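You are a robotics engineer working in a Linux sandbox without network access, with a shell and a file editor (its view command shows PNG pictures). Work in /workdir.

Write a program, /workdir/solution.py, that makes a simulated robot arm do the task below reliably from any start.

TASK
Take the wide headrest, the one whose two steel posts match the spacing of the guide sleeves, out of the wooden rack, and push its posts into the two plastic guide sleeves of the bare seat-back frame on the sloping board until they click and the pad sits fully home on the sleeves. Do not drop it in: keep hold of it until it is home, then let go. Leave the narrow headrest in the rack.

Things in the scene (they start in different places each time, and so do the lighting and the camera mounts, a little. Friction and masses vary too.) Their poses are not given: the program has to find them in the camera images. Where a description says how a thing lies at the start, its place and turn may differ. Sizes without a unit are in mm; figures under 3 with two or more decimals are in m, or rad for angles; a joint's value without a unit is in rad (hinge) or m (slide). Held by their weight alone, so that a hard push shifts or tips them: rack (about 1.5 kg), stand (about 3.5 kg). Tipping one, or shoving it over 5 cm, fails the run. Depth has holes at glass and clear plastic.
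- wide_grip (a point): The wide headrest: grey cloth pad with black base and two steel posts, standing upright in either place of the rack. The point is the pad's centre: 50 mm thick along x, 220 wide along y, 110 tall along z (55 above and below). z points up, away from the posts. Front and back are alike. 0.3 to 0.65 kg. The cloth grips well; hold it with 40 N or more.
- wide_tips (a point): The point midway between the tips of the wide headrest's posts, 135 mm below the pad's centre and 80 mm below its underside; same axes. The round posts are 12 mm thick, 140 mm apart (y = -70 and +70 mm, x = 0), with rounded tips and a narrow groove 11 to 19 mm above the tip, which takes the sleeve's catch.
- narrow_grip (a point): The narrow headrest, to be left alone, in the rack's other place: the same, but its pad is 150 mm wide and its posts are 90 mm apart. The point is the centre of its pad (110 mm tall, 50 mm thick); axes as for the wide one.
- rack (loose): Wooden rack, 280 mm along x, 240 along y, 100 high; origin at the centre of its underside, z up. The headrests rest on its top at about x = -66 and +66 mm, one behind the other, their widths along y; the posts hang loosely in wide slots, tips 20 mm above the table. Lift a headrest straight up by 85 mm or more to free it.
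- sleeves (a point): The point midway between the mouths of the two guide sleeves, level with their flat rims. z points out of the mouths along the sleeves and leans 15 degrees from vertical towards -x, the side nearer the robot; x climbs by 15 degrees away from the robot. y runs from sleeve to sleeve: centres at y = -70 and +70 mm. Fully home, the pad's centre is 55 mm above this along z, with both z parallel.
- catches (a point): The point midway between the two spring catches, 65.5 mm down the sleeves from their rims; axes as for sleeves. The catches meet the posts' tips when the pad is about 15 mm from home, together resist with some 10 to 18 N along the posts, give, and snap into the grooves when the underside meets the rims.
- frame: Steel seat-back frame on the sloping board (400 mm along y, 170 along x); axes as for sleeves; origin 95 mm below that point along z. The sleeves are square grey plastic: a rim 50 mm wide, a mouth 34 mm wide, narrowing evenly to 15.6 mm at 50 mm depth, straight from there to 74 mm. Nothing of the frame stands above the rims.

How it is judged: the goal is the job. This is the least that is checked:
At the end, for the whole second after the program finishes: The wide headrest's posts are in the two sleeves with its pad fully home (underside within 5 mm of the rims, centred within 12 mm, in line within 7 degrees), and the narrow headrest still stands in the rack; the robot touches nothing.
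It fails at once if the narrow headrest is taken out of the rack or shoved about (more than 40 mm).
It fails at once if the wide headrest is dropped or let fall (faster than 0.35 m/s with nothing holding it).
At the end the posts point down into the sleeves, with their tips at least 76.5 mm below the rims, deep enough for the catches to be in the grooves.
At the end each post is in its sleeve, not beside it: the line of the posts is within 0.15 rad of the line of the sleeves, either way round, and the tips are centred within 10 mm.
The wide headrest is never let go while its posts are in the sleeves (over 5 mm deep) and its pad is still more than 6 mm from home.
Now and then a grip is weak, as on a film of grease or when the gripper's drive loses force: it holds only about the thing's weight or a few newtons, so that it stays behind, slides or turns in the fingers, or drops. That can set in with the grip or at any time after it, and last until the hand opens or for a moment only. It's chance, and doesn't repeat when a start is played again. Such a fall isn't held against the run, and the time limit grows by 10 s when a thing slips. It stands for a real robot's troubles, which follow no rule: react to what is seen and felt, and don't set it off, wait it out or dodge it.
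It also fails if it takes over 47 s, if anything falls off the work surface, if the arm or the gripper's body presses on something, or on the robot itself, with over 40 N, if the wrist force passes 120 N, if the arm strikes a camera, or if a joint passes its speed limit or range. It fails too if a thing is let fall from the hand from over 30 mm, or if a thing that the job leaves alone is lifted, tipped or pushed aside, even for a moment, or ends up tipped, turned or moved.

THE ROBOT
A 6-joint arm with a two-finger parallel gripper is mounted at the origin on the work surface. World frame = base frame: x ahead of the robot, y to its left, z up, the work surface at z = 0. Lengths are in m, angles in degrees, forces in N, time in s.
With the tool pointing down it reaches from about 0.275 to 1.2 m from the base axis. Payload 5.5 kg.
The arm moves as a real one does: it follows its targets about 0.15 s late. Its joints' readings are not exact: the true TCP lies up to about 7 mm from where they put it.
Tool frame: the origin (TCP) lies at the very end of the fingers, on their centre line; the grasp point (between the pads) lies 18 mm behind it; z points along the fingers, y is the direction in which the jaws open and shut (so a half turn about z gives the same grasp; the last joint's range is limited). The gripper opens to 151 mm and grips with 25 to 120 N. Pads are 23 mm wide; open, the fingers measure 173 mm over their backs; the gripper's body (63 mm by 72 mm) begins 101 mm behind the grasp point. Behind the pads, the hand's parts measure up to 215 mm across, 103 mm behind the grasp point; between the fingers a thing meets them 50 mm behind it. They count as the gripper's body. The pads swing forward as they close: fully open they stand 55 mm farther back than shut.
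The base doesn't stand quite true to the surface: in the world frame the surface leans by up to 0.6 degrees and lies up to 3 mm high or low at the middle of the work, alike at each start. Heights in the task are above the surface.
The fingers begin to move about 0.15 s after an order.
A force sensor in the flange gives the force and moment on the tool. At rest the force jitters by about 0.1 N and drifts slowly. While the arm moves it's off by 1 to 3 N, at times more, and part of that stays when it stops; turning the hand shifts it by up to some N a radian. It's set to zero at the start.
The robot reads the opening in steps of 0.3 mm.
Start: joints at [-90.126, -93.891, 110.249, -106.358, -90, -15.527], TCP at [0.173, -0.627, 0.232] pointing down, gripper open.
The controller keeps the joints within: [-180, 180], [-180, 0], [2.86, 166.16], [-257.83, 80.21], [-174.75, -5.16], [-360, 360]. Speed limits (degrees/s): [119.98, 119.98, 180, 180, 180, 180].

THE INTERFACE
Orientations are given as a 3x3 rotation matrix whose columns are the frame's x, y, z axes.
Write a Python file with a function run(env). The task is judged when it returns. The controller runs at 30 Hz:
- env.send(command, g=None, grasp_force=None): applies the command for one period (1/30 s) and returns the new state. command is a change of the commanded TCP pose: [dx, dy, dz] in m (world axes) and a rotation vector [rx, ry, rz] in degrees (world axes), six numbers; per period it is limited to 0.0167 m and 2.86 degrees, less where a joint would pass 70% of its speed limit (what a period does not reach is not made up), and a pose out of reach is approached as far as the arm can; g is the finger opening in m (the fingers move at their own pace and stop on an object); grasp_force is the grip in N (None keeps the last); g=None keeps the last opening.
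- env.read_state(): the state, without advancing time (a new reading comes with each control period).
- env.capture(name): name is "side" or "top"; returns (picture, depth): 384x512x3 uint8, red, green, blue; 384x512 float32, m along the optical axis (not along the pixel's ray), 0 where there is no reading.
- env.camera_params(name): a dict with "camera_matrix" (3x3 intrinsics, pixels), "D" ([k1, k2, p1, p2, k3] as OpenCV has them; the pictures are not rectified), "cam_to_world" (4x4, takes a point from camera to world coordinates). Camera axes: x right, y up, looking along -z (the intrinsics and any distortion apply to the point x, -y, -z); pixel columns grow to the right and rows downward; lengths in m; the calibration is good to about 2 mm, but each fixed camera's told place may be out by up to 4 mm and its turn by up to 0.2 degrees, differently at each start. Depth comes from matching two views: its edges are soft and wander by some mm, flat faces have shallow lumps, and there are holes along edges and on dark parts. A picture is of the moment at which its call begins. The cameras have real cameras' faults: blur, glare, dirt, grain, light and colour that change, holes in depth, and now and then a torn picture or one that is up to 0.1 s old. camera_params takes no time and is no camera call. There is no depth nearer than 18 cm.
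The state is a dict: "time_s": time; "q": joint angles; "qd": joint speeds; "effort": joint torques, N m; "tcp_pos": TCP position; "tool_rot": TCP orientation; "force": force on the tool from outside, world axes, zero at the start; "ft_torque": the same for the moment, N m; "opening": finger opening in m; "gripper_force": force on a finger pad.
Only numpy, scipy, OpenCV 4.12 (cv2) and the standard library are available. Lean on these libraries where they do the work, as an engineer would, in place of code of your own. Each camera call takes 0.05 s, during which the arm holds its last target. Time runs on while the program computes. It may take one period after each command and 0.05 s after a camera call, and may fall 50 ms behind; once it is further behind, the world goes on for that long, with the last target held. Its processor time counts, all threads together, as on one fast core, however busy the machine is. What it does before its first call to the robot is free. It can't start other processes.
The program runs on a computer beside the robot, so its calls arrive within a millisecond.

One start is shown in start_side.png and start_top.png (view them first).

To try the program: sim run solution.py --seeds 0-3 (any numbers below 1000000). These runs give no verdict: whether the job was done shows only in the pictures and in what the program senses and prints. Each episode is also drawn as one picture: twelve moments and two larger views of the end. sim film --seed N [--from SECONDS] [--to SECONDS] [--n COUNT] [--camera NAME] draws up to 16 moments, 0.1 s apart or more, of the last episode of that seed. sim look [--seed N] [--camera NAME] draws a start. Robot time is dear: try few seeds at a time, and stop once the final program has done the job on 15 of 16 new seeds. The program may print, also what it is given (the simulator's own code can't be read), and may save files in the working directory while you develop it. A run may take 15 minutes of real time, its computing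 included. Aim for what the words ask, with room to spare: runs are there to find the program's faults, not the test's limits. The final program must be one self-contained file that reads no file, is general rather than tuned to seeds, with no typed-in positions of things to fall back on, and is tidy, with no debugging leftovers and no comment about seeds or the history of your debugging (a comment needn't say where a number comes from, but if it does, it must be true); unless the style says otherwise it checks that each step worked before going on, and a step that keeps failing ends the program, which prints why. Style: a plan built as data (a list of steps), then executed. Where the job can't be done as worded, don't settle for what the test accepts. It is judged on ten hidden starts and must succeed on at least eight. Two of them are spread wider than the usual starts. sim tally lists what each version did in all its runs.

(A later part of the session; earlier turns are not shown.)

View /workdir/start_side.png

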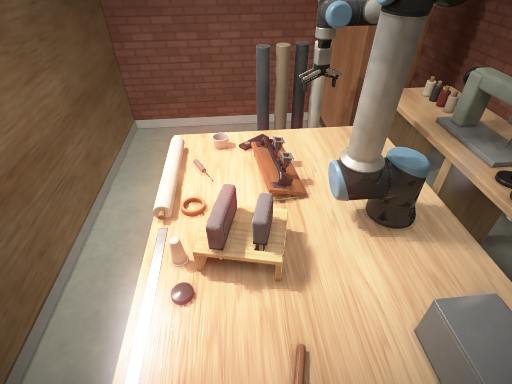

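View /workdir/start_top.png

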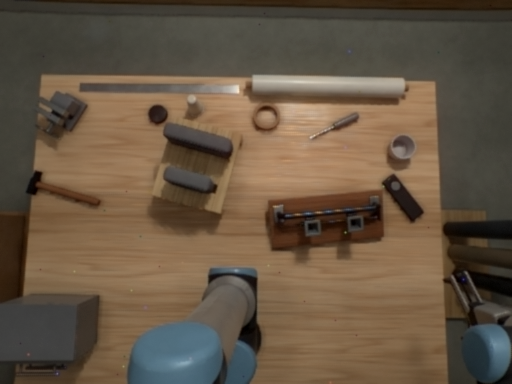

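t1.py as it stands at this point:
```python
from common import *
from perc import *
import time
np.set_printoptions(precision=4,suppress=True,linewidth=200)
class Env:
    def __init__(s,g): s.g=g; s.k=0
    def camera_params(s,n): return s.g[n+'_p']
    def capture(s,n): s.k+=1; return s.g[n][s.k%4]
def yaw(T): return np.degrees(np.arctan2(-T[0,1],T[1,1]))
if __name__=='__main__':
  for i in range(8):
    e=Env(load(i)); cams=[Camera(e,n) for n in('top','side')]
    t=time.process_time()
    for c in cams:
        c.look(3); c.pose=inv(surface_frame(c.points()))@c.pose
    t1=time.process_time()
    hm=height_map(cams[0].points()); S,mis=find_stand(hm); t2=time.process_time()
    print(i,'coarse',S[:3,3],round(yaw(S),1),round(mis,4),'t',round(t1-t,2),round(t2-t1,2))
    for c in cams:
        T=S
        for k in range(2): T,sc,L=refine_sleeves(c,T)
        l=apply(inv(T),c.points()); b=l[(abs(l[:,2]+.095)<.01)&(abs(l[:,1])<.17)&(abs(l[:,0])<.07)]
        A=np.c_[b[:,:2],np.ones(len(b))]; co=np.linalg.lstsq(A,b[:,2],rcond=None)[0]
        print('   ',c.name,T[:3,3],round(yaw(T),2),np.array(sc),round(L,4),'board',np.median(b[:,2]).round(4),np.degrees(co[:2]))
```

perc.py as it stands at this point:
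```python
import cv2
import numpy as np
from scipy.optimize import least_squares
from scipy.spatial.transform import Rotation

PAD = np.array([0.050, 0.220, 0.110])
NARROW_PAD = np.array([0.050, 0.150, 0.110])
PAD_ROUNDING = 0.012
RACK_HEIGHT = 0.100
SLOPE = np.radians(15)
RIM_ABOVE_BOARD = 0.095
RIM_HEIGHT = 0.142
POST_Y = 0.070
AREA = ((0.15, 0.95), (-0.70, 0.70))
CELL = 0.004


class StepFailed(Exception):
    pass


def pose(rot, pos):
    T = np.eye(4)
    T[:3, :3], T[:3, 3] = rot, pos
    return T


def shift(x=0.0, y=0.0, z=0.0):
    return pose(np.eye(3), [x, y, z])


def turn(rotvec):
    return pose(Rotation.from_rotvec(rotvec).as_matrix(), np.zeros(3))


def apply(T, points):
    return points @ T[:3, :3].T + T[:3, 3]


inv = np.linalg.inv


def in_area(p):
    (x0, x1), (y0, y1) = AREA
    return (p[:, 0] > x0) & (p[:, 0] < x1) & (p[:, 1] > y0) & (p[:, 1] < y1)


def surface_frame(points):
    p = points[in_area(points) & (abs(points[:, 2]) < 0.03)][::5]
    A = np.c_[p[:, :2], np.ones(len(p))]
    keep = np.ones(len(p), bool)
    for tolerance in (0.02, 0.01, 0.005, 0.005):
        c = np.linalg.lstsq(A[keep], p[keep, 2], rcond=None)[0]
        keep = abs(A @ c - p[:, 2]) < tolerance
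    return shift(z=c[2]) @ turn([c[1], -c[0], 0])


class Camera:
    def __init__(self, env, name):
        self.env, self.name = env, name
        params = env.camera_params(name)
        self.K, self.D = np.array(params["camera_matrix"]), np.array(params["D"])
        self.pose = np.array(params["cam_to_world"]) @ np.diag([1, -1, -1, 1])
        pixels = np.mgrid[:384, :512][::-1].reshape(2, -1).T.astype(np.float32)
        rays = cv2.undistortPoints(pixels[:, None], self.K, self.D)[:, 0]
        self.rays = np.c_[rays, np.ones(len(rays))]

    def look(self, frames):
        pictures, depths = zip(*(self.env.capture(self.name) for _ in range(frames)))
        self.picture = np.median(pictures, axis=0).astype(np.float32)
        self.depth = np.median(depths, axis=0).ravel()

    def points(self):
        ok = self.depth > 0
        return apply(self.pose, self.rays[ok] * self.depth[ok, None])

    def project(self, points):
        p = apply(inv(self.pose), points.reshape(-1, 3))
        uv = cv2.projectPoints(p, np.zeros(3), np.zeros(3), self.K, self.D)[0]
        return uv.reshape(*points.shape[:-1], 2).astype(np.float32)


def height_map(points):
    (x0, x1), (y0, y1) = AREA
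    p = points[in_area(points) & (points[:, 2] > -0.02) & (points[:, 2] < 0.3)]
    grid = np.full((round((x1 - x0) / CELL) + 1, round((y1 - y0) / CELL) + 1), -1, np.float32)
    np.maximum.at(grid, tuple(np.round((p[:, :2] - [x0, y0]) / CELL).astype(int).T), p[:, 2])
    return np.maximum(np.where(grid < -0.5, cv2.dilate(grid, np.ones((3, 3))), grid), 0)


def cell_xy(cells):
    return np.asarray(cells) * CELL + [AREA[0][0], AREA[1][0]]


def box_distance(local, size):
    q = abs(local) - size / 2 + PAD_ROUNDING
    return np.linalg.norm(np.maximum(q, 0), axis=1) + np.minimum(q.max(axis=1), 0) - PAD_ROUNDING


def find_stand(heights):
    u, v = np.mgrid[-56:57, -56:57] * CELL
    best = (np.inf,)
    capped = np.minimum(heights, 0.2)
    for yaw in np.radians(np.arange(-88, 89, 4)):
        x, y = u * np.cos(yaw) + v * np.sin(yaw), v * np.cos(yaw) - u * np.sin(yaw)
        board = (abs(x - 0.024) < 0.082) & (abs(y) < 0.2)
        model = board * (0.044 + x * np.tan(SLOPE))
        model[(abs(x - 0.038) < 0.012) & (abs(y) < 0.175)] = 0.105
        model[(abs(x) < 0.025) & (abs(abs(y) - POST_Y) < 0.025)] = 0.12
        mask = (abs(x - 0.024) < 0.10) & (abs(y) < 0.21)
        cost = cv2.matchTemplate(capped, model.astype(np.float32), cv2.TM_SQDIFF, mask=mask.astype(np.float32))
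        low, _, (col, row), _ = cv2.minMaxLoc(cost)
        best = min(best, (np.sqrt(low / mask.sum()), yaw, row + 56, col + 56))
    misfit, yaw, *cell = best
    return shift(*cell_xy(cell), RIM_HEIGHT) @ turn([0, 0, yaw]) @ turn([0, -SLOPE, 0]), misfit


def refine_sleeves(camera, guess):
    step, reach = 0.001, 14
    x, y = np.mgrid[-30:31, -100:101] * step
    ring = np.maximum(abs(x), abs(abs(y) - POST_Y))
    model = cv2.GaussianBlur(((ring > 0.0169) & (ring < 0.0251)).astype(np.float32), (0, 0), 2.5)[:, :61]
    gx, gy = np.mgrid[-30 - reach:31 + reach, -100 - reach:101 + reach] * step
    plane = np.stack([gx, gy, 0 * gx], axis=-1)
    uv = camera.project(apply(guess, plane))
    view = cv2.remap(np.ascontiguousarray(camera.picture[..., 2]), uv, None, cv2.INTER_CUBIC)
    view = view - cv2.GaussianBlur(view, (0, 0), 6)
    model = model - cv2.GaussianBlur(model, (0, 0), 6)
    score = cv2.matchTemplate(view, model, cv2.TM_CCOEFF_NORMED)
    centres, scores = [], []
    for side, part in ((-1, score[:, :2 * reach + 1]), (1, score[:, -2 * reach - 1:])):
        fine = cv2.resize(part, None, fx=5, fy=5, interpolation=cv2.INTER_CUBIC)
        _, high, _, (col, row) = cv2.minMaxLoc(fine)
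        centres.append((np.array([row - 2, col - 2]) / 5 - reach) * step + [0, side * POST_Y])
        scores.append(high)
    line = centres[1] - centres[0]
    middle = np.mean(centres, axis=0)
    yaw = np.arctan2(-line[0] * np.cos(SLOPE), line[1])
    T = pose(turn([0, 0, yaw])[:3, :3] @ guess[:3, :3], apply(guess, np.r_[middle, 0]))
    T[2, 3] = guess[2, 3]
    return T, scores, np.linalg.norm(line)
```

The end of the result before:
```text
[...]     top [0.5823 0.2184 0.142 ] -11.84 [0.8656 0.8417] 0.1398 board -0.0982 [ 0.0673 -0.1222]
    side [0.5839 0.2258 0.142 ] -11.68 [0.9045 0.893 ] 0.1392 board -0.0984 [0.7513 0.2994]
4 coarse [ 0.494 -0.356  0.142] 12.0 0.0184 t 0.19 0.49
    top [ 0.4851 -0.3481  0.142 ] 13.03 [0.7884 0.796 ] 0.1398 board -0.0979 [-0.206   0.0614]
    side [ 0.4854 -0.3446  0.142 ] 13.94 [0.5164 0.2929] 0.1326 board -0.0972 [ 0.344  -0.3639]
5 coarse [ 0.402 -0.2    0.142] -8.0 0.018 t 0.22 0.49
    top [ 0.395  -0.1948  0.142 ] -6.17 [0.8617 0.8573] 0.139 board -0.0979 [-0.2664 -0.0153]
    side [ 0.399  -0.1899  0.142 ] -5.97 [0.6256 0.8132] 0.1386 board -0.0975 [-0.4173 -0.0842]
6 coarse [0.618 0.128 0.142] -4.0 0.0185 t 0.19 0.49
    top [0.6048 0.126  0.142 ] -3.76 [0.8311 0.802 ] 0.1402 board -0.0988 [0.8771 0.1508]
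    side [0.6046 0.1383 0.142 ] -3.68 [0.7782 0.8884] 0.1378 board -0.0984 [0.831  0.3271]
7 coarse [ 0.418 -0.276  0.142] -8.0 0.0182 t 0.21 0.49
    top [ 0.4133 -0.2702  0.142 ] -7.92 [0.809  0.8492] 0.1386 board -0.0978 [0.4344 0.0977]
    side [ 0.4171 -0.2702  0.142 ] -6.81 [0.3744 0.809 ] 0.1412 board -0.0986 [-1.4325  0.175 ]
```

```bash
cd /workdir; sed -i 's/RIM_HEIGHT = 0.142/RIM_HEIGHT = 0.139/' perc.py; cat >> perc.py <<'E'


def standing_pads(heights):
    tops = ((heights > 0.185) & (heights < 0.235)).astype(np.uint8)
    tops = cv2.morphologyEx(tops, cv2.MORPH_OPEN, np.ones((3, 3)))
    count, labels = cv2.connectedComponents(tops)
    pads = []
    for label in range(1, count):
        xy = cell_xy(np.argwhere(labels == label))
        spread, axes = np.linalg.eigh(np.cov(xy.T))
        thick, width = np.sqrt(12 * np.abs(spread))
        if 0.03 < thick < 0.08 and 0.11 < width < 0.26:
            yaw = np.arctan(axes[1, 0] / axes[0, 0])
            pads.append((width, shift(*xy.mean(axis=0), RACK_HEIGHT + PAD[2] / 2) @ turn([0, 0, yaw])))
    return pads


def fit_pad(points, guess, free=range(6)):
    free = list(free)
    def moved(values):
        d = np.zeros(6); d[free] = values
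        return shift(*d[:3]) @ turn(d[3:])
    for reach in (0.02, 0.008):
        local = apply(inv(guess), points)
        local = local[abs(box_distance(local, PAD)) < reach]
        fit = least_squares(lambda v: box_distance(apply(inv(moved(v)), local), PAD), np.zeros(len(free)), loss="cauchy", f_scale=0.003, max_nfev=15)
        guess = guess @ moved(fit.x)
    return guess, len(local), fit.fun.std()
E
cat > t2.py <<'E'
from t1 import *
def draw(c,T,col,im,o,s):
    k=np.array([[a,b,cc] for a in(-1,1) for b in(-1,1) for cc in(-1,1)])*PAD/2
    uv=(c.project(apply(T,k))-o+.5)*s-.5
    for i in range(8):
        for j in range(i):
            if bin(i^j).count('1')==1: cv2.line(im,tuple((uv[i]*16).astype(int)),tuple((uv[j]*16).astype(int)),col,1,cv2.LINE_AA,4)
    for y in(-.07,.07):
        uv=(c.project(apply(T,np.array([[0,y,-.055],[0,y,-.135]])))-o+.5)*s-.5
        cv2.line(im,tuple((uv[0]*16).astype(int)),tuple((uv[1]*16).astype(int)),col,1,cv2.LINE_AA,4)
def crop(c,T,r=50,s=4):
    o=np.round(c.project(T[None,:3,3])[0]).astype(int)-r
    return cv2.resize(np.pad(c.picture,((r,r),(r,r),(0,0)))[o[1]+r:o[1]+3*r,o[0]+r:o[0]+3*r,::-1].astype(np.uint8),None,fx=s,fy=s,interpolation=cv2.INTER_CUBIC),o
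if __name__=='__main__':
  rows=[]
  for i in range(8):
    e=Env(load(i)); cams=[Camera(e,n) for n in('top','side')]
    for c in cams:
        c.look(3); c.pose=inv(surface_frame(c.points()))@c.pose
    pads=standing_pads(height_map(cams[0].points())); W=max(pads,key=lambda a:a[0])[1]
    print(i,[round(p[0],3) for p in pads],W[:3,3],yaw(W)); row=[]
    for c in cams:
        p=c.points(); p=p[(p[:,2]>.115)&(np.linalg.norm(p-W[:3,3],axis=1)<.16)]
        t=time.process_time();T,n,s=fit_pad(p,W,(0,1,5)); T6,_,s6=fit_pad(p,W); t=time.process_time()-t
        print('   ',c.name,T[:3,3],round(yaw(T),2),n,round(s,4),'6dof',(inv(T)@T6)[:3,3]*1e3,Rotation.from_matrix((inv(T)@T6)[:3,:3]).as_rotvec(degrees=True),round(t,2))
        im,o=crop(c,W); draw(c,T,(0,255,0),im,o,4); row.append(im)
    rows.append(np.hstack(row))
  cv2.imwrite('pics/p.png',np.hstack([np.vstack(rows[:4]),np.vstack(rows[4:])]))
E
python3 t2.py
```

View /workdir/pics/p.png

```text
0 [np.float64(0.212), np.float64(0.145)] [ 0.4974 -0.1581  0.155 ] 36.86384586160244
    top [ 0.4958 -0.156   0.155 ] 34.84 1198 0.003 6dof [-0.7241 -0.3788 -2.2427] [-0.2966  4.5873  1.0065] 0.22
    side [ 0.4951 -0.1576  0.155 ] 34.86 1024 0.0025 6dof [ 0.2941  0.258  -3.2136] [0.1764 0.3052 0.0987] 0.1
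1 [np.float64(0.22), np.float64(0.145)] [0.4683 0.1786 0.155 ] -3.663917929696547
    top [0.4681 0.1745 0.155 ] -1.66 1226 0.0028 6dof [-0.4531 -0.0766 -1.4287] [-0.5759  4.9233 -0.5004] 0.16
    side [0.4712 0.1818 0.155 ] -1.32 1224 0.002 6dof [ 0.5944  0.1892 -2.2267] [ 0.4865 -1.2     0.2404] 0.13
2 [np.float64(0.151), np.float64(0.214)] [ 0.5992 -0.3192  0.155 ] -4.145481683770412
    top [ 0.599  -0.3202  0.155 ] -5.89 1338 0.0024 6dof [-0.3991  0.2917 -1.1478] [-0.343   1.9316 -0.0374] 0.11
    side [ 0.6017 -0.3224  0.155 ] -7.04 440 0.0028 6dof [-0.4349 -0.1394 -0.3094] [-1.8137  1.3292  0.32  ] 0.1
3 [np.float64(0.146), np.float64(0.21)] [ 0.5857 -0.2288  0.155 ] -5.759414253069536
    top [ 0.5836 -0.2302  0.155 ] -6.38 1388 0.0025 6dof [-0.244   0.3599 -1.0882] [0.1438 1.2955 0.0112] 0.14
    side [ 0.5852 -0.2297  0.155 ] -7.86 597 0.0028 6dof [-0.4312  0.2572 -2.3513] [-1.7751  1.8426  0.0974] 0.08
4 [np.float64(0.15), np.float64(0.216)] [0.6981 0.1433 0.155 ] -13.997547456105286
    top [0.6983 0.1444 0.155 ] -14.0 1427 0.0023 6dof [-0.3279 -0.0481 -0.7297] [ 0.1635  1.5094 -0.0626] 0.11
    side [0.6998 0.1369 0.155 ] -12.97 1444 0.0022 6dof [-0.2723  0.2115 -1.6459] [ 0.369   1.5265 -0.0341] 0.11
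5 [np.float64(0.223), np.float64(0.149)] [0.4511 0.3498 0.155 ] -11.07571986560582
    top [0.4511 0.3472 0.155 ] -12.09 1219 0.0028 6dof [-0.0171 -0.4077 -1.723 ] [-0.7067 -5.9149  1.1074] 0.18
    side [0.4496 0.343  0.155 ] -10.16 1589 0.0022 6dof [ 0.2336 -0.0037 -0.1762] [ 0.0894 -1.5349 -0.1042] 0.21
6 [np.float64(0.148), np.float64(0.213)] [ 0.6018 -0.2638  0.155 ] 6.47184711155404
    top [ 0.602 -0.267  0.155] 6.54 1328 0.0024 6dof [-0.3838  0.0927 -0.6321] [ 1.0018  2.5439 -0.251 ] 0.1
    side [ 0.5974 -0.2588  0.155 ] 6.05 532 0.0027 6dof [ 1.469   0.1735 -2.6682] [-0.938  -3.5009  0.028 ] 0.08
7 [np.float64(0.215), np.float64(0.15)] [0.4421 0.1299 0.155 ] 11.664138421423663
    top [0.4428 0.13   0.155 ] 11.79 1296 0.0024 6dof [-0.8471 -0.5279 -1.0488] [ 0.4343  2.8974 -0.0581] 0.16
    side [0.4453 0.1254 0.155 ] 10.84 1330 0.0019 6dof [ 0.1001  0.0466 -0.2257] [-0.3619 -0.5925 -0.0548] 0.11
```

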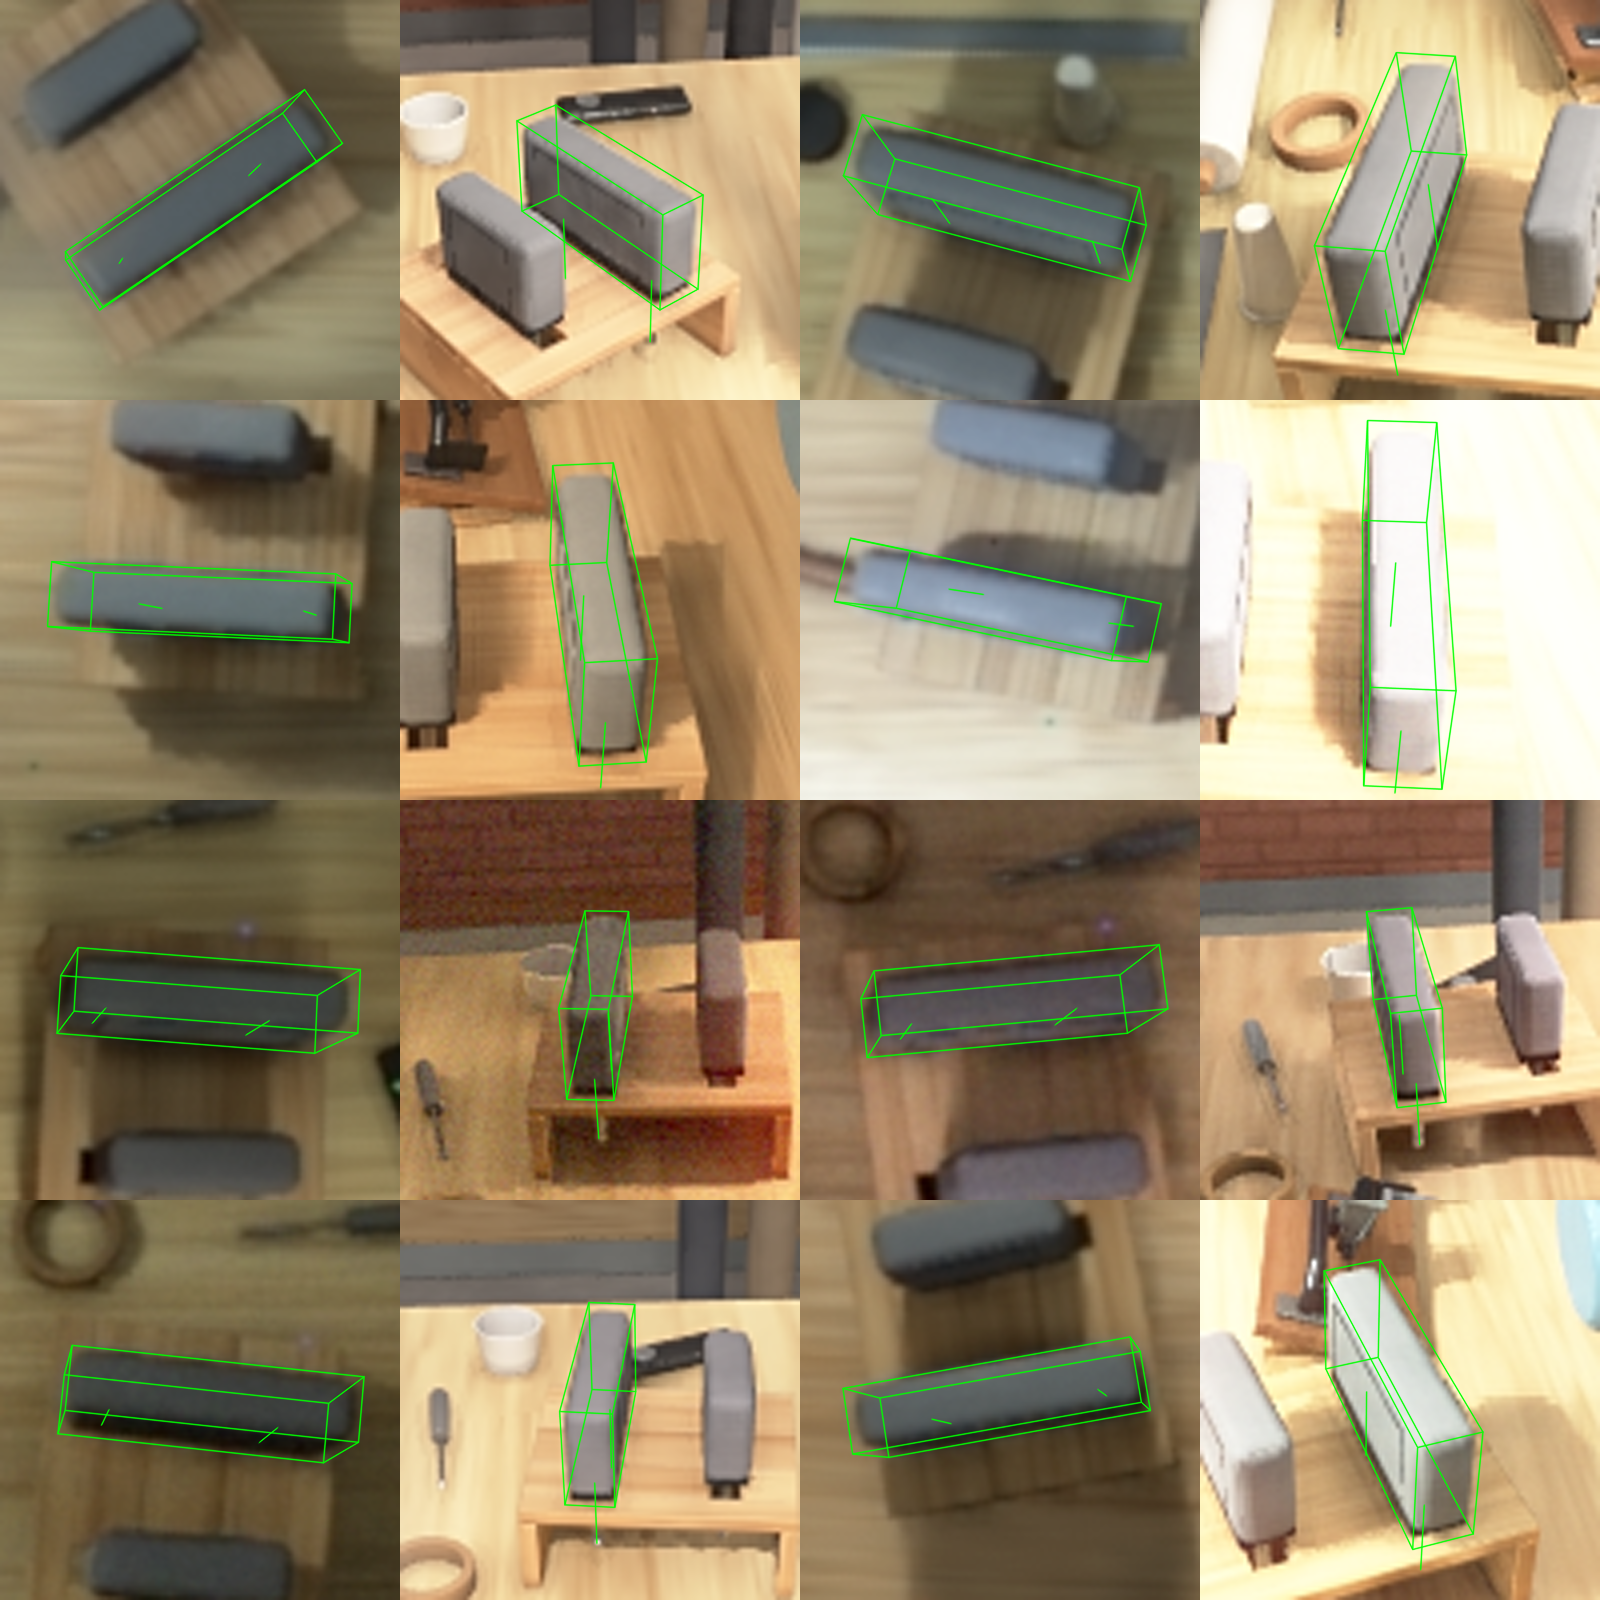

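```bash
cd /workdir; cat > rec.py <<'E'

_run = run
def run(env):
    import pickle, time
    class Rec:
        def __init__(s): s.log=[]; s.caps=[]; s.p={n:env.camera_params(n) for n in('top','side')}
        def camera_params(s,n): return env.camera_params(n)
        def read_state(s): return env.read_state()
        def send(s,c,g=None,grasp_force=None):
            st=env.send(c,g=g,grasp_force=grasp_force); s.log.append((np.array(c),g,st)); return st
        def capture(s,n):
            r=env.capture(n); s.caps.append((n,env.read_state(),r)); return r
    r=Rec()
    try: _run(r)
    finally:
        f='/workdir/data/r_%d.pkl'%(int(time.time()*1e4)%10**9); print(f)
        pickle.dump(dict(log=r.log,caps=r.caps,p=r.p,dbg=globals().get('DBG')),open(f,'wb'))
E
cat > proto_body.py <<'E'
DT=1/30
DBG={}
class Arm:
    def __init__(s,env,bench):
        s.env=env; s.bench=bench; s.state=env.read_state(); s.target=s.tcp
    @property
    def tcp(s): return inv(s.bench)@pose(s.state['tool_rot'],s.state['tcp_pos'])
    @property
    def force(s): return s.bench[:3,:3].T@s.state['force']
    @property
    def torque(s): return s.bench[:3,:3].T@s.state['ft_torque']
    def step(s,T,**k):
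        a,b=s.bench@s.target,s.bench@T
        s.state=s.env.send(np.r_[b[:3,3]-a[:3,3],Rotation.from_matrix(b[:3,:3]@a[:3,:3].T).as_rotvec(degrees=True)],**k); s.target=T
    def wait(s,t,**k):
        for _ in range(round(t/DT)): s.step(s.target,**k)
    def move(s,T,speed=.3,swing=False):
        A=s.target; rv=Rotation.from_matrix(T[:3,:3]@A[:3,:3].T).as_rotvec()
        a,b=A[:3,3],T[:3,3]; L=np.linalg.norm(b-a)
        if swing:
            a,b=[np.array([np.hypot(*p[:2]),np.arctan2(p[1],p[0]),p[2]]) for p in(a,b)]; L=max(L,abs(b[1]-a[1])*max(a[0],b[0]))
        n=int(np.ceil(max(1.57*L/speed,1.57*np.linalg.norm(rv)/1.0,np.sqrt(5*L/1.2),.2)/DT))
        for k in range(1,n+1):
            u=(1-np.cos(np.pi*k/n))/2; p=a+(b-a)*u
            if swing: p=[p[0]*np.cos(p[1]),p[0]*np.sin(p[1]),p[2]]
            s.step(pose(Rotation.from_rotvec(rv*u).as_matrix()@A[:3,:3],p))
def run(env):
    np.set_printoptions(precision=4,suppress=True,linewidth=200)
    cams=[Camera(env,n) for n in('top','side')]; fr=[]
    for c in cams:
        c.look(3); fr.append(surface_frame(c.points())); c.pose=inv(fr[-1])@c.pose
    bench=fr[0].copy(); bench[2,3]=(fr[0][2,3]+fr[1][2,3])/2
    p=cams[0].points(); hm=height_map(p); S,_=find_stand(hm)
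    for k in range(2): S,sc,L=refine_sleeves(cams[0],S)
    W=max(standing_pads(hm),key=lambda a:a[0])[1]
    W=fit_pad(p[(p[:,2]>.115)&(np.linalg.norm(p-W[:3,3],axis=1)<.16)],W,(0,1,5))[0]
    arm=Arm(env,bench)
    G=pose(np.array([[0,-1,0],[-1,0,0],[0,0,-1.]]),[0,0,.055-.036-.018-.004])
    DBG.update(S=S,W=W,G=G,bench=bench,cams=[c.pose for c in cams])
    def note(n): print(n,round(arm.state['time_s'],2),'err',(arm.tcp-arm.target)[:3,3]*1e3,'F',arm.force,'T',arm.torque,arm.state['opening'],arm.state['gripper_force'],arm.state['q'].round(0)); DBG[n]=len(env.log)
    def look():
        for c in cams: c.look(3)
    note('start'); arm.wait(DT,g=.09,grasp_force=80)
    arm.move(shift(z=.07)@arm.target)
    arm.move(shift(z=.1)@W@G,.45,True); arm.wait(.3); note('above')
    arm.move(W@G,.15); arm.wait(.3); note('down')
    arm.wait(1.2,g=0.); note('closed')
    arm.move(shift(z=.215)@W@G,.25); arm.wait(.4); note('lifted'); look()
    Hv=S@shift(z=.135+.02)@G
    up=S@shift(z=.135+.1)@G
    arm.move(up,.35); arm.move(Hv,.2); arm.wait(.5); note('hover'); look()
    arm.wait(.2); f0=arm.force.copy(); t0=arm.torque.copy(); off=np.zeros(3); z=.02; R=S[:3,:3]
    for k in range(240):
        f=R.T@(arm.force-f0); t=R.T@(arm.torque-t0)
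        lat=np.sign(f[:2])*np.maximum(abs(f[:2])-1.5,0)
        off[:2]+=np.clip(lat*.001,-.015,.015)*DT
        z-=np.clip((28-f[2])*.001,-.01,.025)*DT
        arm.step(S@shift(off[0],off[1],.135+z)@G)
        if k%5==0: print(k,round(z*1e3,1),(inv(S)@arm.tcp@inv(G)@shift(z=-.135))[:3,3]*1e3,off[:2]*1e3,f.round(1),t.round(2))
        if z<-.1: break
        if f[2]>25 and z<-.072: break
    arm.wait(.3); note('home'); look()
    arm.wait(.8,g=.09); note('open')
    arm.move(arm.target@shift(z=-.1),.2); arm.wait(.3); note('out'); look()
E
cat perc.py proto_body.py rec.py > proto.py; sim run proto.py --seeds 0-1; ls pics
```

```text
seed 0: ran (21.67 s, 0.38 s of it while the program computed)
  peaks (forces smoothed over 0.04 s; joint_speed as a share of its limit): {'wrist_N': 42.25, 'joint_speed': 0.49}
  printed:
    start 0.62 err [0. 0. 0.] F [ 0.1672 -0.2454  0.2392] T [-0.0219  0.0031 -0.0079] 0.15072000000000002 0.0 [ -90.  -94.  110. -106.  -90.  -16.]
    above 3.78 err [-0.0145 -0.2015  0.0303] F [-3.3128 -0.6438 -0.5906] T [0.0187 0.1096 0.0223] 0.08992000000000001 0.0 [ -38. -108.  120. -102.  -90.   18.]
    down 5.15 err [-0.0328  0.0251  0.1454] F [-3.6886  0.0955 -0.0235] T [0.0088 0.1119 0.0212] 0.08992000000000001 0.0 [ -38. -105.  128. -113.  -90.   18.]
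    closed 6.35 err [ 0.5432 -0.2571  0.5674] F [-2.1629  0.657   5.0963] T [ 0.2483 -0.6277  0.1227] 0.04768000000000001 81.89405751187678 [ -38. -105.  128. -113.  -90.   18.]
    lifted 8.12 err [-0.2239  0.1726 -0.5771] F [-3.1023  0.4013 -5.4948] T [0.0048 0.071  0.017 ] 0.04768000000000001 83.43397970913884 [ -38. -110.  109.  -90.  -90.   18.]
    hover 11.48 err [-0.4341 -0.0762 -0.662 ] F [ 3.4618 -1.7972 -4.6058] T [ 0.3425  1.1803 -0.0029] 0.04768000000000001 83.45987999487534 [  16. -117.  125. -112.  -97.  119.]
    0 19.2 [-0.7055 -0.2414 19.4372] [0. 0.] [0. 0. 0.] [0. 0. 0.]
    5 15.0 [-0.6266 -0.1998 17.705 ] [0. 0.] [0.5 0.  0.1] [ 0.02 -0.03  0.01]
    10 10.8 [-0.7019 -0.2252 13.8615] [0. 0.] [ 0.1  0.5 -0.1] [ 0.03 -0.02  0.02]
    15 6.7 [-0.7075 -0.2382  9.7532] [0. 0.] [0.7 0.5 0.5] [ 0.01 -0.06  0.01]
    20 2.5 [-0.7092 -0.2422  5.6003] [0. 0.] [0.5 0.3 0.3] [ 0.02 -0.03  0.02]
    25 -1.7 [-0.7117 -0.2429  1.4374] [0. 0.] [ 0.3  0.1 -0.2] [ 0.02 -0.03  0.02]
    30 -5.8 [-0.7129 -0.2432 -2.7266] [0. 0.] [ 0.5 -0.3  0.5] [ 0.01 -0.05  0.01]
    35 -10.0 [-0.7165 -0.246  -6.8916] [0. 0.] [ 0.9 -0.  -0.1] [ 0.01 -0.04  0.01]
    40 -14.2 [ -0.7196  -0.246  -11.0573] [0. 0.] [ 0.4 -0.7  0.2] [-0.   -0.03 -0.  ]
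    45 -18.3 [ -0.7265  -0.2474 -15.224 ] [0. 0.] [-0.6  0.4  0.4] [ 0.02 -0.    0.01]
    50 -22.5 [ -0.725   -0.2471 -19.3859] [0. 0.] [-0.1 -0.2 -0.3] [-0.01 -0.03 -0.  ]
    55 -26.7 [ -0.6791  -0.1355 -23.4947] [0. 0.] [0.4 0.4 0.4] [ 0.4  -0.02  0.02]
    60 -30.8 [ -0.6763  -0.1231 -27.649 ] [0. 0.] [-0.   0.9  1.5] [ 0.47 -0.02  0.02]
    65 -35.0 [ -0.6794  -0.1241 -31.8151] [0.     0.0011] [-0.1  1.5  0.6] [ 0.43 -0.03  0.01]
    70 -39.2 [ -0.6819  -0.1244 -35.9799] [0.     0.0011] [-0.   0.9  1. ] [ 0.44 -0.03 -0.  ]
    75 -43.3 [ -0.6743  -0.1097 -40.1347] [0.     0.0011] [0.2 1.  0.8] [ 0.52 -0.02  0.03]
    80 -47.5 [ -0.6624  -0.0807 -44.2828] [0.     0.0011] [0.1 1.1 0.3] [ 0.56 -0.03  0.01]
    85 -51.7 [ -0.6547  -0.06   -48.4368] [0.     0.0068] [0.2 1.1 0.9] [ 0.59 -0.02  0.02]
    90 -55.8 [ -0.4178   0.0065 -52.4681] [0.     0.0098] [0.5 1.6 1.2] [ 0.67 -0.47  0.06]
    95 -60.0 [ -0.2659   0.0114 -56.5604] [0.0087 0.0192] [0.8 1.2 1.2] [ 0.65 -0.87  0.1 ]
    100 -64.2 [ -0.2483  -0.0241 -60.7487] [0.0909 0.0192] [2.1 0.7 0.8] [ 0.5  -0.92  0.07]
    105 -68.1 [  0.0306   0.3317 -64.6284] [0.1143 0.1805] [0.3 3.3 5.9] [ 1.31 -0.3   0.03]
    110 -71.8 [  0.1275   0.0078 -68.5607] [0.1195 0.0453] [ 0.8 -3.7  9.6] [-1.22  0.29  0.09]
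    115 -75.3 [  0.0682  -0.1105 -72.1838] [0.1195 0.0024] [ 0.8 -1.6  5.5] [-0.67 -0.34  0.03]
    120 -79.2 [ -0.0818  -0.3179 -76.0084] [ 0.1469 -0.0052] [ 2.2 -0.8  1.1] [-0.66 -1.02  0.08]
    125 -82.7 [  0.5295   0.8445 -79.2495] [0.1627 0.2636] [-1.6  6.2 14.3] [ 2.16  0.64 -0.12]
    130 -84.3 [  0.9159   1.231  -81.8188] [-0.016   0.9046] [-4.2  0.3 21.8] [ 0.02  1.5  -0.25]
    135 -85.4 [  0.7733   1.3603 -83.4367] [-0.3501  0.8948] [-3.  -1.3 20.7] [-0.52  1.16 -0.24]
    140 -86.5 [  0.703    1.4971 -84.5134] [-0.5401  0.8948] [-2.2 -0.5 21.3] [-0.35  0.81 -0.23]
    145 -87.6 [  0.6761   1.5395 -85.5794] [-0.6461  0.8948] [-1.4 -0.1 20.6] [-0.23  0.52 -0.21]
    150 -88.8 [  0.6574   1.5865 -86.6657] [-0.6498  0.8948] [-0.7 -0.1 20.9] [-0.15  0.3  -0.22]
    155 -89.8 [  0.6473   1.6181 -87.7734] [-0.6498  0.8948] [-1.4 -0.3 21.3] [-0.06  0.32 -0.2 ]
    160 -91.0 [  0.6208   1.6233 -88.8919] [-0.6657  0.8948] [-1.3 -0.1 21.4] [-0.04  0.39 -0.23]
    165 -91.8 [  0.7074   1.6398 -89.8245] [-0.8115  0.8366] [-5.7 -3.2 31.1] [-1.11  2.05 -0.27]
    home 17.82 err [1.0165 0.5463 2.2059] F [-19.9326  -2.2705  35.819 ] T [-0.5835  5.9082 -0.8645] 0.04768000000000001 87.7149230613918 [  14. -111.  133. -126.  -97.  118.]
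    open 18.92 err [-0.0039  0.0024 -0.0007] F [ 3.9302 -2.086   0.9961] T [ 0.1745  0.6671 -0.012 ] 0.08992000000000001 0.0 [  14. -111.  133. -126.  -97.  118.]
    out 20.02 err [ 0.1631  0.0155 -0.2028] F [ 4.2488 -1.4943  0.4472] T [0.1967 0.6577 0.007 ] 0.08992000000000001 0.0 [  16. -116.  126. -113.  -97.  119.]
    /workdir/data/r_202811228.pkl
seed 1: ran (22.54 s, 0.34 s of it while the program computed)
  peaks (forces smoothed over 0.04 s; joint_speed as a share of its limit): {'wrist_N': 62.07, 'joint_speed': 0.39}
  printed:
    start 0.56 err [0. 0. 0.] F [-0.0866  0.2877  0.3513] T [-0.0027  0.0136 -0.0028] 0.15072000000000002 0.0 [ -90.  -94.  110. -106.  -90.  -16.]
    above 5.22 err [ 0.0153 -0.144   0.0089] F [-2.5205 -0.8504  0.5881] T [ 0.0156  0.0187 -0.0305] 0.08992000000000001 0.0 [  -3.  -89.  104. -105.  -90.  101.]
    down 6.59 err [-0.0397  0.0005  0.1338] F [-2.1741 -0.7558  0.2144] T [ 0.0078  0.0228 -0.029 ] 0.08992000000000001 0.0 [  -3.  -86.  111. -116.  -90.  101.]
    closed 7.79 err [ 0.669  -0.0464  0.9273] F [-4.6523 -1.4727 10.041 ] T [-0.1033  0.6949 -0.0385] 0.04768000000000001 80.77943637937551 [  -3.  -86.  111. -116.  -90.  101.]
    lifted 9.56 err [-0.3527  0.0146 -0.7751] F [-2.3309 -0.8373 -6.1174] T [ 0.0348 -0.0151 -0.0343] 0.04768000000000001 83.58079556531948 [ -3. -91.  94. -93. -90. 101.]
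    hover 13.59 err [-0.2685  0.3749 -0.6432] F [-0.7939 -0.2401 -4.5999] T [-0.3855  1.4126 -0.0247] 0.04768000000000001 83.60759083346011 [ -68. -109.  119. -102.  -74.    9.]
    0 19.2 [-0.3955  0.5698 19.3962] [0. 0.] [0. 0. 0.] [0. 0. 0.]
    5 15.0 [-0.3667  0.4922 17.6649] [0. 0.] [-0.1 -0.4  0.3] [-0.01  0.01 -0.  ]
    10 10.8 [-0.3917  0.5506 13.8448] [0. 0.] [-0.1 -0.1 -1. ] [ 0.01 -0.   -0.01]
    15 6.7 [-0.3975  0.5687  9.7191] [0. 0.] [ 0.1  0.4 -0.8] [ 0.01  0.   -0.01]
    20 2.5 [-0.4019  0.5739  5.5582] [0. 0.] [ 0.   0.3 -0.7] [ 0.01  0.01 -0.01]
    25 -1.7 [-0.4018  0.5762  1.3957] [0. 0.] [-0.6 -0.  -0.2] [0.01 0.01 0.  ]
    30 -5.8 [-0.4047  0.5812 -2.7729] [0. 0.] [-0.3 -0.8  0.1] [ 0. -0. -0.]
    35 -10.0 [-0.4043  0.5846 -6.9372] [0. 0.] [-0.1  0.2 -1.4] [ 0.02  0.   -0.01]
    40 -14.2 [ -0.3996   0.542  -11.08  ] [0. 0.] [ 0.2 -0.8  0. ] [-0.13 -0.01  0.01]
    45 -18.3 [ -0.3618   0.3328 -15.1194] [0. 0.] [-0.8 -1.3 -0.3] [-0.62  0.01  0.  ]
    50 -22.5 [ -0.3217   0.1096 -19.1497] [ 0.     -0.0227] [-0.4 -1.4  0. ] [-1.14  0.01 -0.01]
    55 -26.7 [ -0.2807  -0.1585 -23.1806] [ 0.     -0.1607] [-0.6 -2.4  0.6] [-1.64  0.   -0.  ]
    60 -30.8 [ -0.2434  -0.5367 -27.2251] [ 0.     -0.5613] [-0.9 -4.4  1.4] [-2.04  0.01  0.01]
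    65 -35.0 [ -0.2144  -1.0762 -31.2995] [ 0.     -1.0112] [-0.3 -4.3  1.8] [-2.38  0.01 -0.  ]
    70 -39.2 [ -0.1905  -1.659  -35.3886] [ 0.     -1.5691] [-0.1 -5.8  1.8] [-2.65  0.01  0.01]
    75 -43.3 [  0.0735  -2.3323 -39.4315] [ 0.     -2.1351] [ 1.3 -4.7  2.7] [-2.62 -0.82  0.12]
    80 -47.4 [  0.4318  -2.9724 -43.4583] [ 0.1669 -2.6479] [ 3.3 -4.6  3.5] [-2.47 -1.87  0.26]
    85 -51.5 [  0.9066  -3.5888 -47.4356] [ 0.6297 -3.1312] [ 4.9 -4.4  4. ] [-2.42 -2.65  0.33]
    90 -55.4 [  1.5353  -4.2107 -51.3474] [ 1.2471 -3.6751] [ 5.4 -4.8  4.5] [-2.54 -3.04  0.33]
    95 -59.3 [  2.1849  -4.7824 -55.2182] [ 1.9346 -4.1664] [ 5.1 -5.4  4.3] [-2.72 -3.06  0.28]
    100 -63.4 [  2.6098  -5.1239 -59.4133] [ 2.5424 -4.8648] [ 4.3 -5.4  1.6] [-2.73 -2.52  0.33]
    105 -67.6 [  2.9127  -5.5899 -63.6973] [ 2.9552 -5.428 ] [ 3.5 -4.3  1.3] [-2.43 -1.75  0.24]
    110 -71.0 [  3.1272  -6.7786 -67.2317] [ 2.9751 -6.0987] [ 1.  -5.7  6.6] [-2.76 -0.56  0.28]
    115 -74.7 [  3.1052  -6.6923 -71.1925] [ 2.996  -6.4364] [ 1.4 -2.9  4.8] [-1.44 -0.82  0.28]
    120 -78.9 [  3.1002  -6.7399 -75.2065] [ 3.0674 -6.6495] [ 2.3 -3.3  2.3] [-1.42 -1.07  0.32]
    125 -83.0 [  3.1173  -6.9067 -79.4896] [ 3.2005 -7.0952] [ 3.1 -4.9 -3.3] [-2.52 -1.28  0.29]
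    home 18.66 err [ 0.5766 -1.984   3.4649] F [-27.1154  15.7873  54.6505] T [5.9824 5.5046 1.9684] 0.04768000000000001 89.86181814713433 [ -65. -103.  126. -116.  -75.   13.]
    open 19.76 err [ 0.0004  0.0013 -0.0015] F [-0.8636 -0.2791  0.5368] T [-0.2045  0.8408 -0.0091] 0.08992000000000001 0.0 [ -65. -103.  126. -116.  -75.   13.]
    out 20.86 err [ 0.1088 -0.066  -0.2281] F [-1.4332 -0.8757 -0.1698] T [-0.2038  0.8244 -0.0347] 0.08992000000000001 0.0 [ -68. -108.  119. -103.  -74.    9.]
    /workdir/data/r_202652337.pkl
seed 0 drawn, picture: /workdir/pics/film_10_0.png
seed 1 drawn, picture: /workdir/pics/film_10_1.png
2 run
all_side.png
all_top.png
film_10_0.png
film_10_1.png
o.png
p.png
res.png
z_side.png
z_top.png
```

View /workdir/pics/film_10_0.png

```bash
cd /workdir; cat > t3.py <<'E'
from t2 import *
import sys
class REnv:
    def __init__(s,r): s.r=r; s.k=0
    def camera_params(s,n): return s.r['p'][n]
    def capture(s,n):
        c=s.r['caps'][s.k]; assert c[0]==n; s.k+=1; s.state=c[1]; return c[2]
rows=[]
for f in sys.argv[1:]:
    r=pickle.load(open(f,'rb')); e=REnv(r); D=r['dbg']; cams=[Camera(e,n) for n in('top','side')]
    for c,T in zip(cams,D['cams']): c.look(3); c.pose=T
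    row=[];row2=[]
    for k,name in enumerate(('lifted','hover','home','out')):
        for c in cams:
            c.look(3); tcp=inv(D['bench'])@pose(e.state['tool_rot'],e.state['tcp_pos']); W=tcp@inv(D['G']) if k<3 else D['S']@shift(z=.055)
            p=c.points(); l=apply(inv(W),p); p=p[(np.linalg.norm(l,axis=1)<.16)&((abs(l[:,1])>.03)|(k==3))&(l[:,2]>-.05)]
            try:
                T,n,s=fit_pad(p,W,(0,1,2,3,5)); d=inv(W)@T; print(name,c.name,d[:3,3]*1e3,Rotation.from_matrix(d[:3,:3]).as_rotvec(degrees=True),n,round(s,4))
            except Exception as x: print(name,c.name,x)
            im,o=crop(c,W,55,3); draw(c,W,(0,255,0),im,o,3)
            if k in(0,1,3):
              row.append(im); z=apply(c.pose,c.rays*c.depth[:,None])[:,2].reshape(384,512); z=cm(z,W[2,3]-.15,W[2,3]+.15,c.depth.reshape(384,512)>0)
              row2.append(cv2.resize(np.pad(z,((55,55),(55,55),(0,0)))[o[1]+55:o[1]+165,o[0]+55:o[0]+165],None,fx=3,fy=3,interpolation=0))
    rows+=[np.hstack(row),np.hstack(row2)]
cv2.imwrite('pics/h.png',np.vstack(rows))
E
python3 t3.py data/r_202811228.pkl data/r_202652337.pkl
```

View /workdir/pics/h.png

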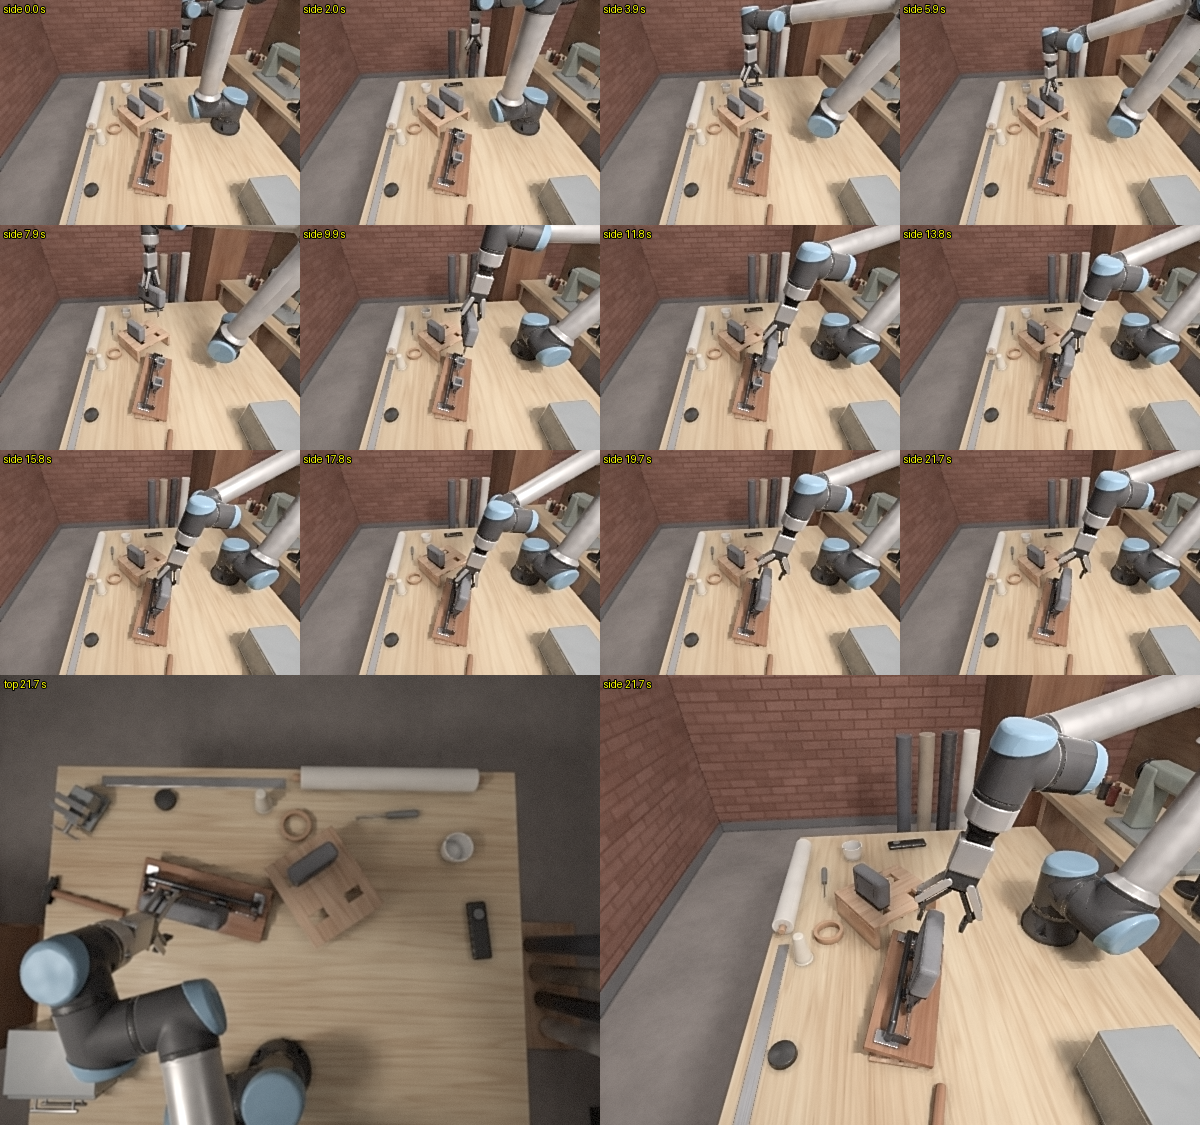

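```text
lifted top [-0.  0.  0.] [ 0. -0.  0.] 0 nan
lifted side [-2.9516 -2.3536 -3.1561] [0.301  0.0016 0.5926] 947 0.0022
hover top [-3.5489 -2.5521 -2.9564] [-1.5948  0.0001  0.0595] 992 0.0019
hover side [ 0.3448 -6.5218 -1.1386] [-1.7367  0.      1.9024] 1093 0.0017
home top [-3.7798  2.1561  7.132 ] [-0.4776  0.0001 -0.0133] 836 0.0022
home side [ 1.453  -5.0089  8.8425] [-0.7782  0.0009  2.8864] 892 0.002
out top [-3.5086  4.16   -3.9094] [-1.3301 -0.0013 -0.901 ] 998 0.0022
out side [-3.1827 -1.4568 -1.4456] [-0.1196  0.      1.0751] 1517 0.0018
lifted top [0. 0. 0.] [ 0.  0. -0.] 0 nan
lifted side [-0.4113 -7.5804 -2.106 ] [-0.2637 -0.     -0.9925] 1225 0.0015
hover top [-7.6106  3.6473 -1.9435] [ 1.1546 -0.0012 -1.0049] 1037 0.0024
hover side [-7.9484 -2.38   -3.1914] [2.1713 0.0006 0.0316] 545 0.0022
home top [-6.8579  6.1687 -1.658 ] [-0.1247 -0.0012 -1.4015] 859 0.0022
home side [-5.4394 -0.485  -3.2727] [ 0.1321 -0.0003  1.712 ] 477 0.0023
out top [-3.2336 -2.7988 -0.7907] [-1.1463 -0.0003  0.1126] 1037 0.0022
out side [-3.4816 -9.6066 -4.893 ] [-0.3278 -0.0001  1.0719] 714 0.0026
numpy/_core/_methods.py:222: RuntimeWarning: Degrees of freedom <= 0 for slice
  ret = _var(a, axis=axis, dtype=dtype, out=out, ddof=ddof,
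numpy/_core/_methods.py:180: RuntimeWarning: invalid value encountered in divide
  arrmean = um.true_divide(arrmean, div, out=arrmean,
numpy/_core/_methods.py:214: RuntimeWarning: invalid value encountered in scalar divide
  ret = ret.dtype.type(ret / rcount)
```

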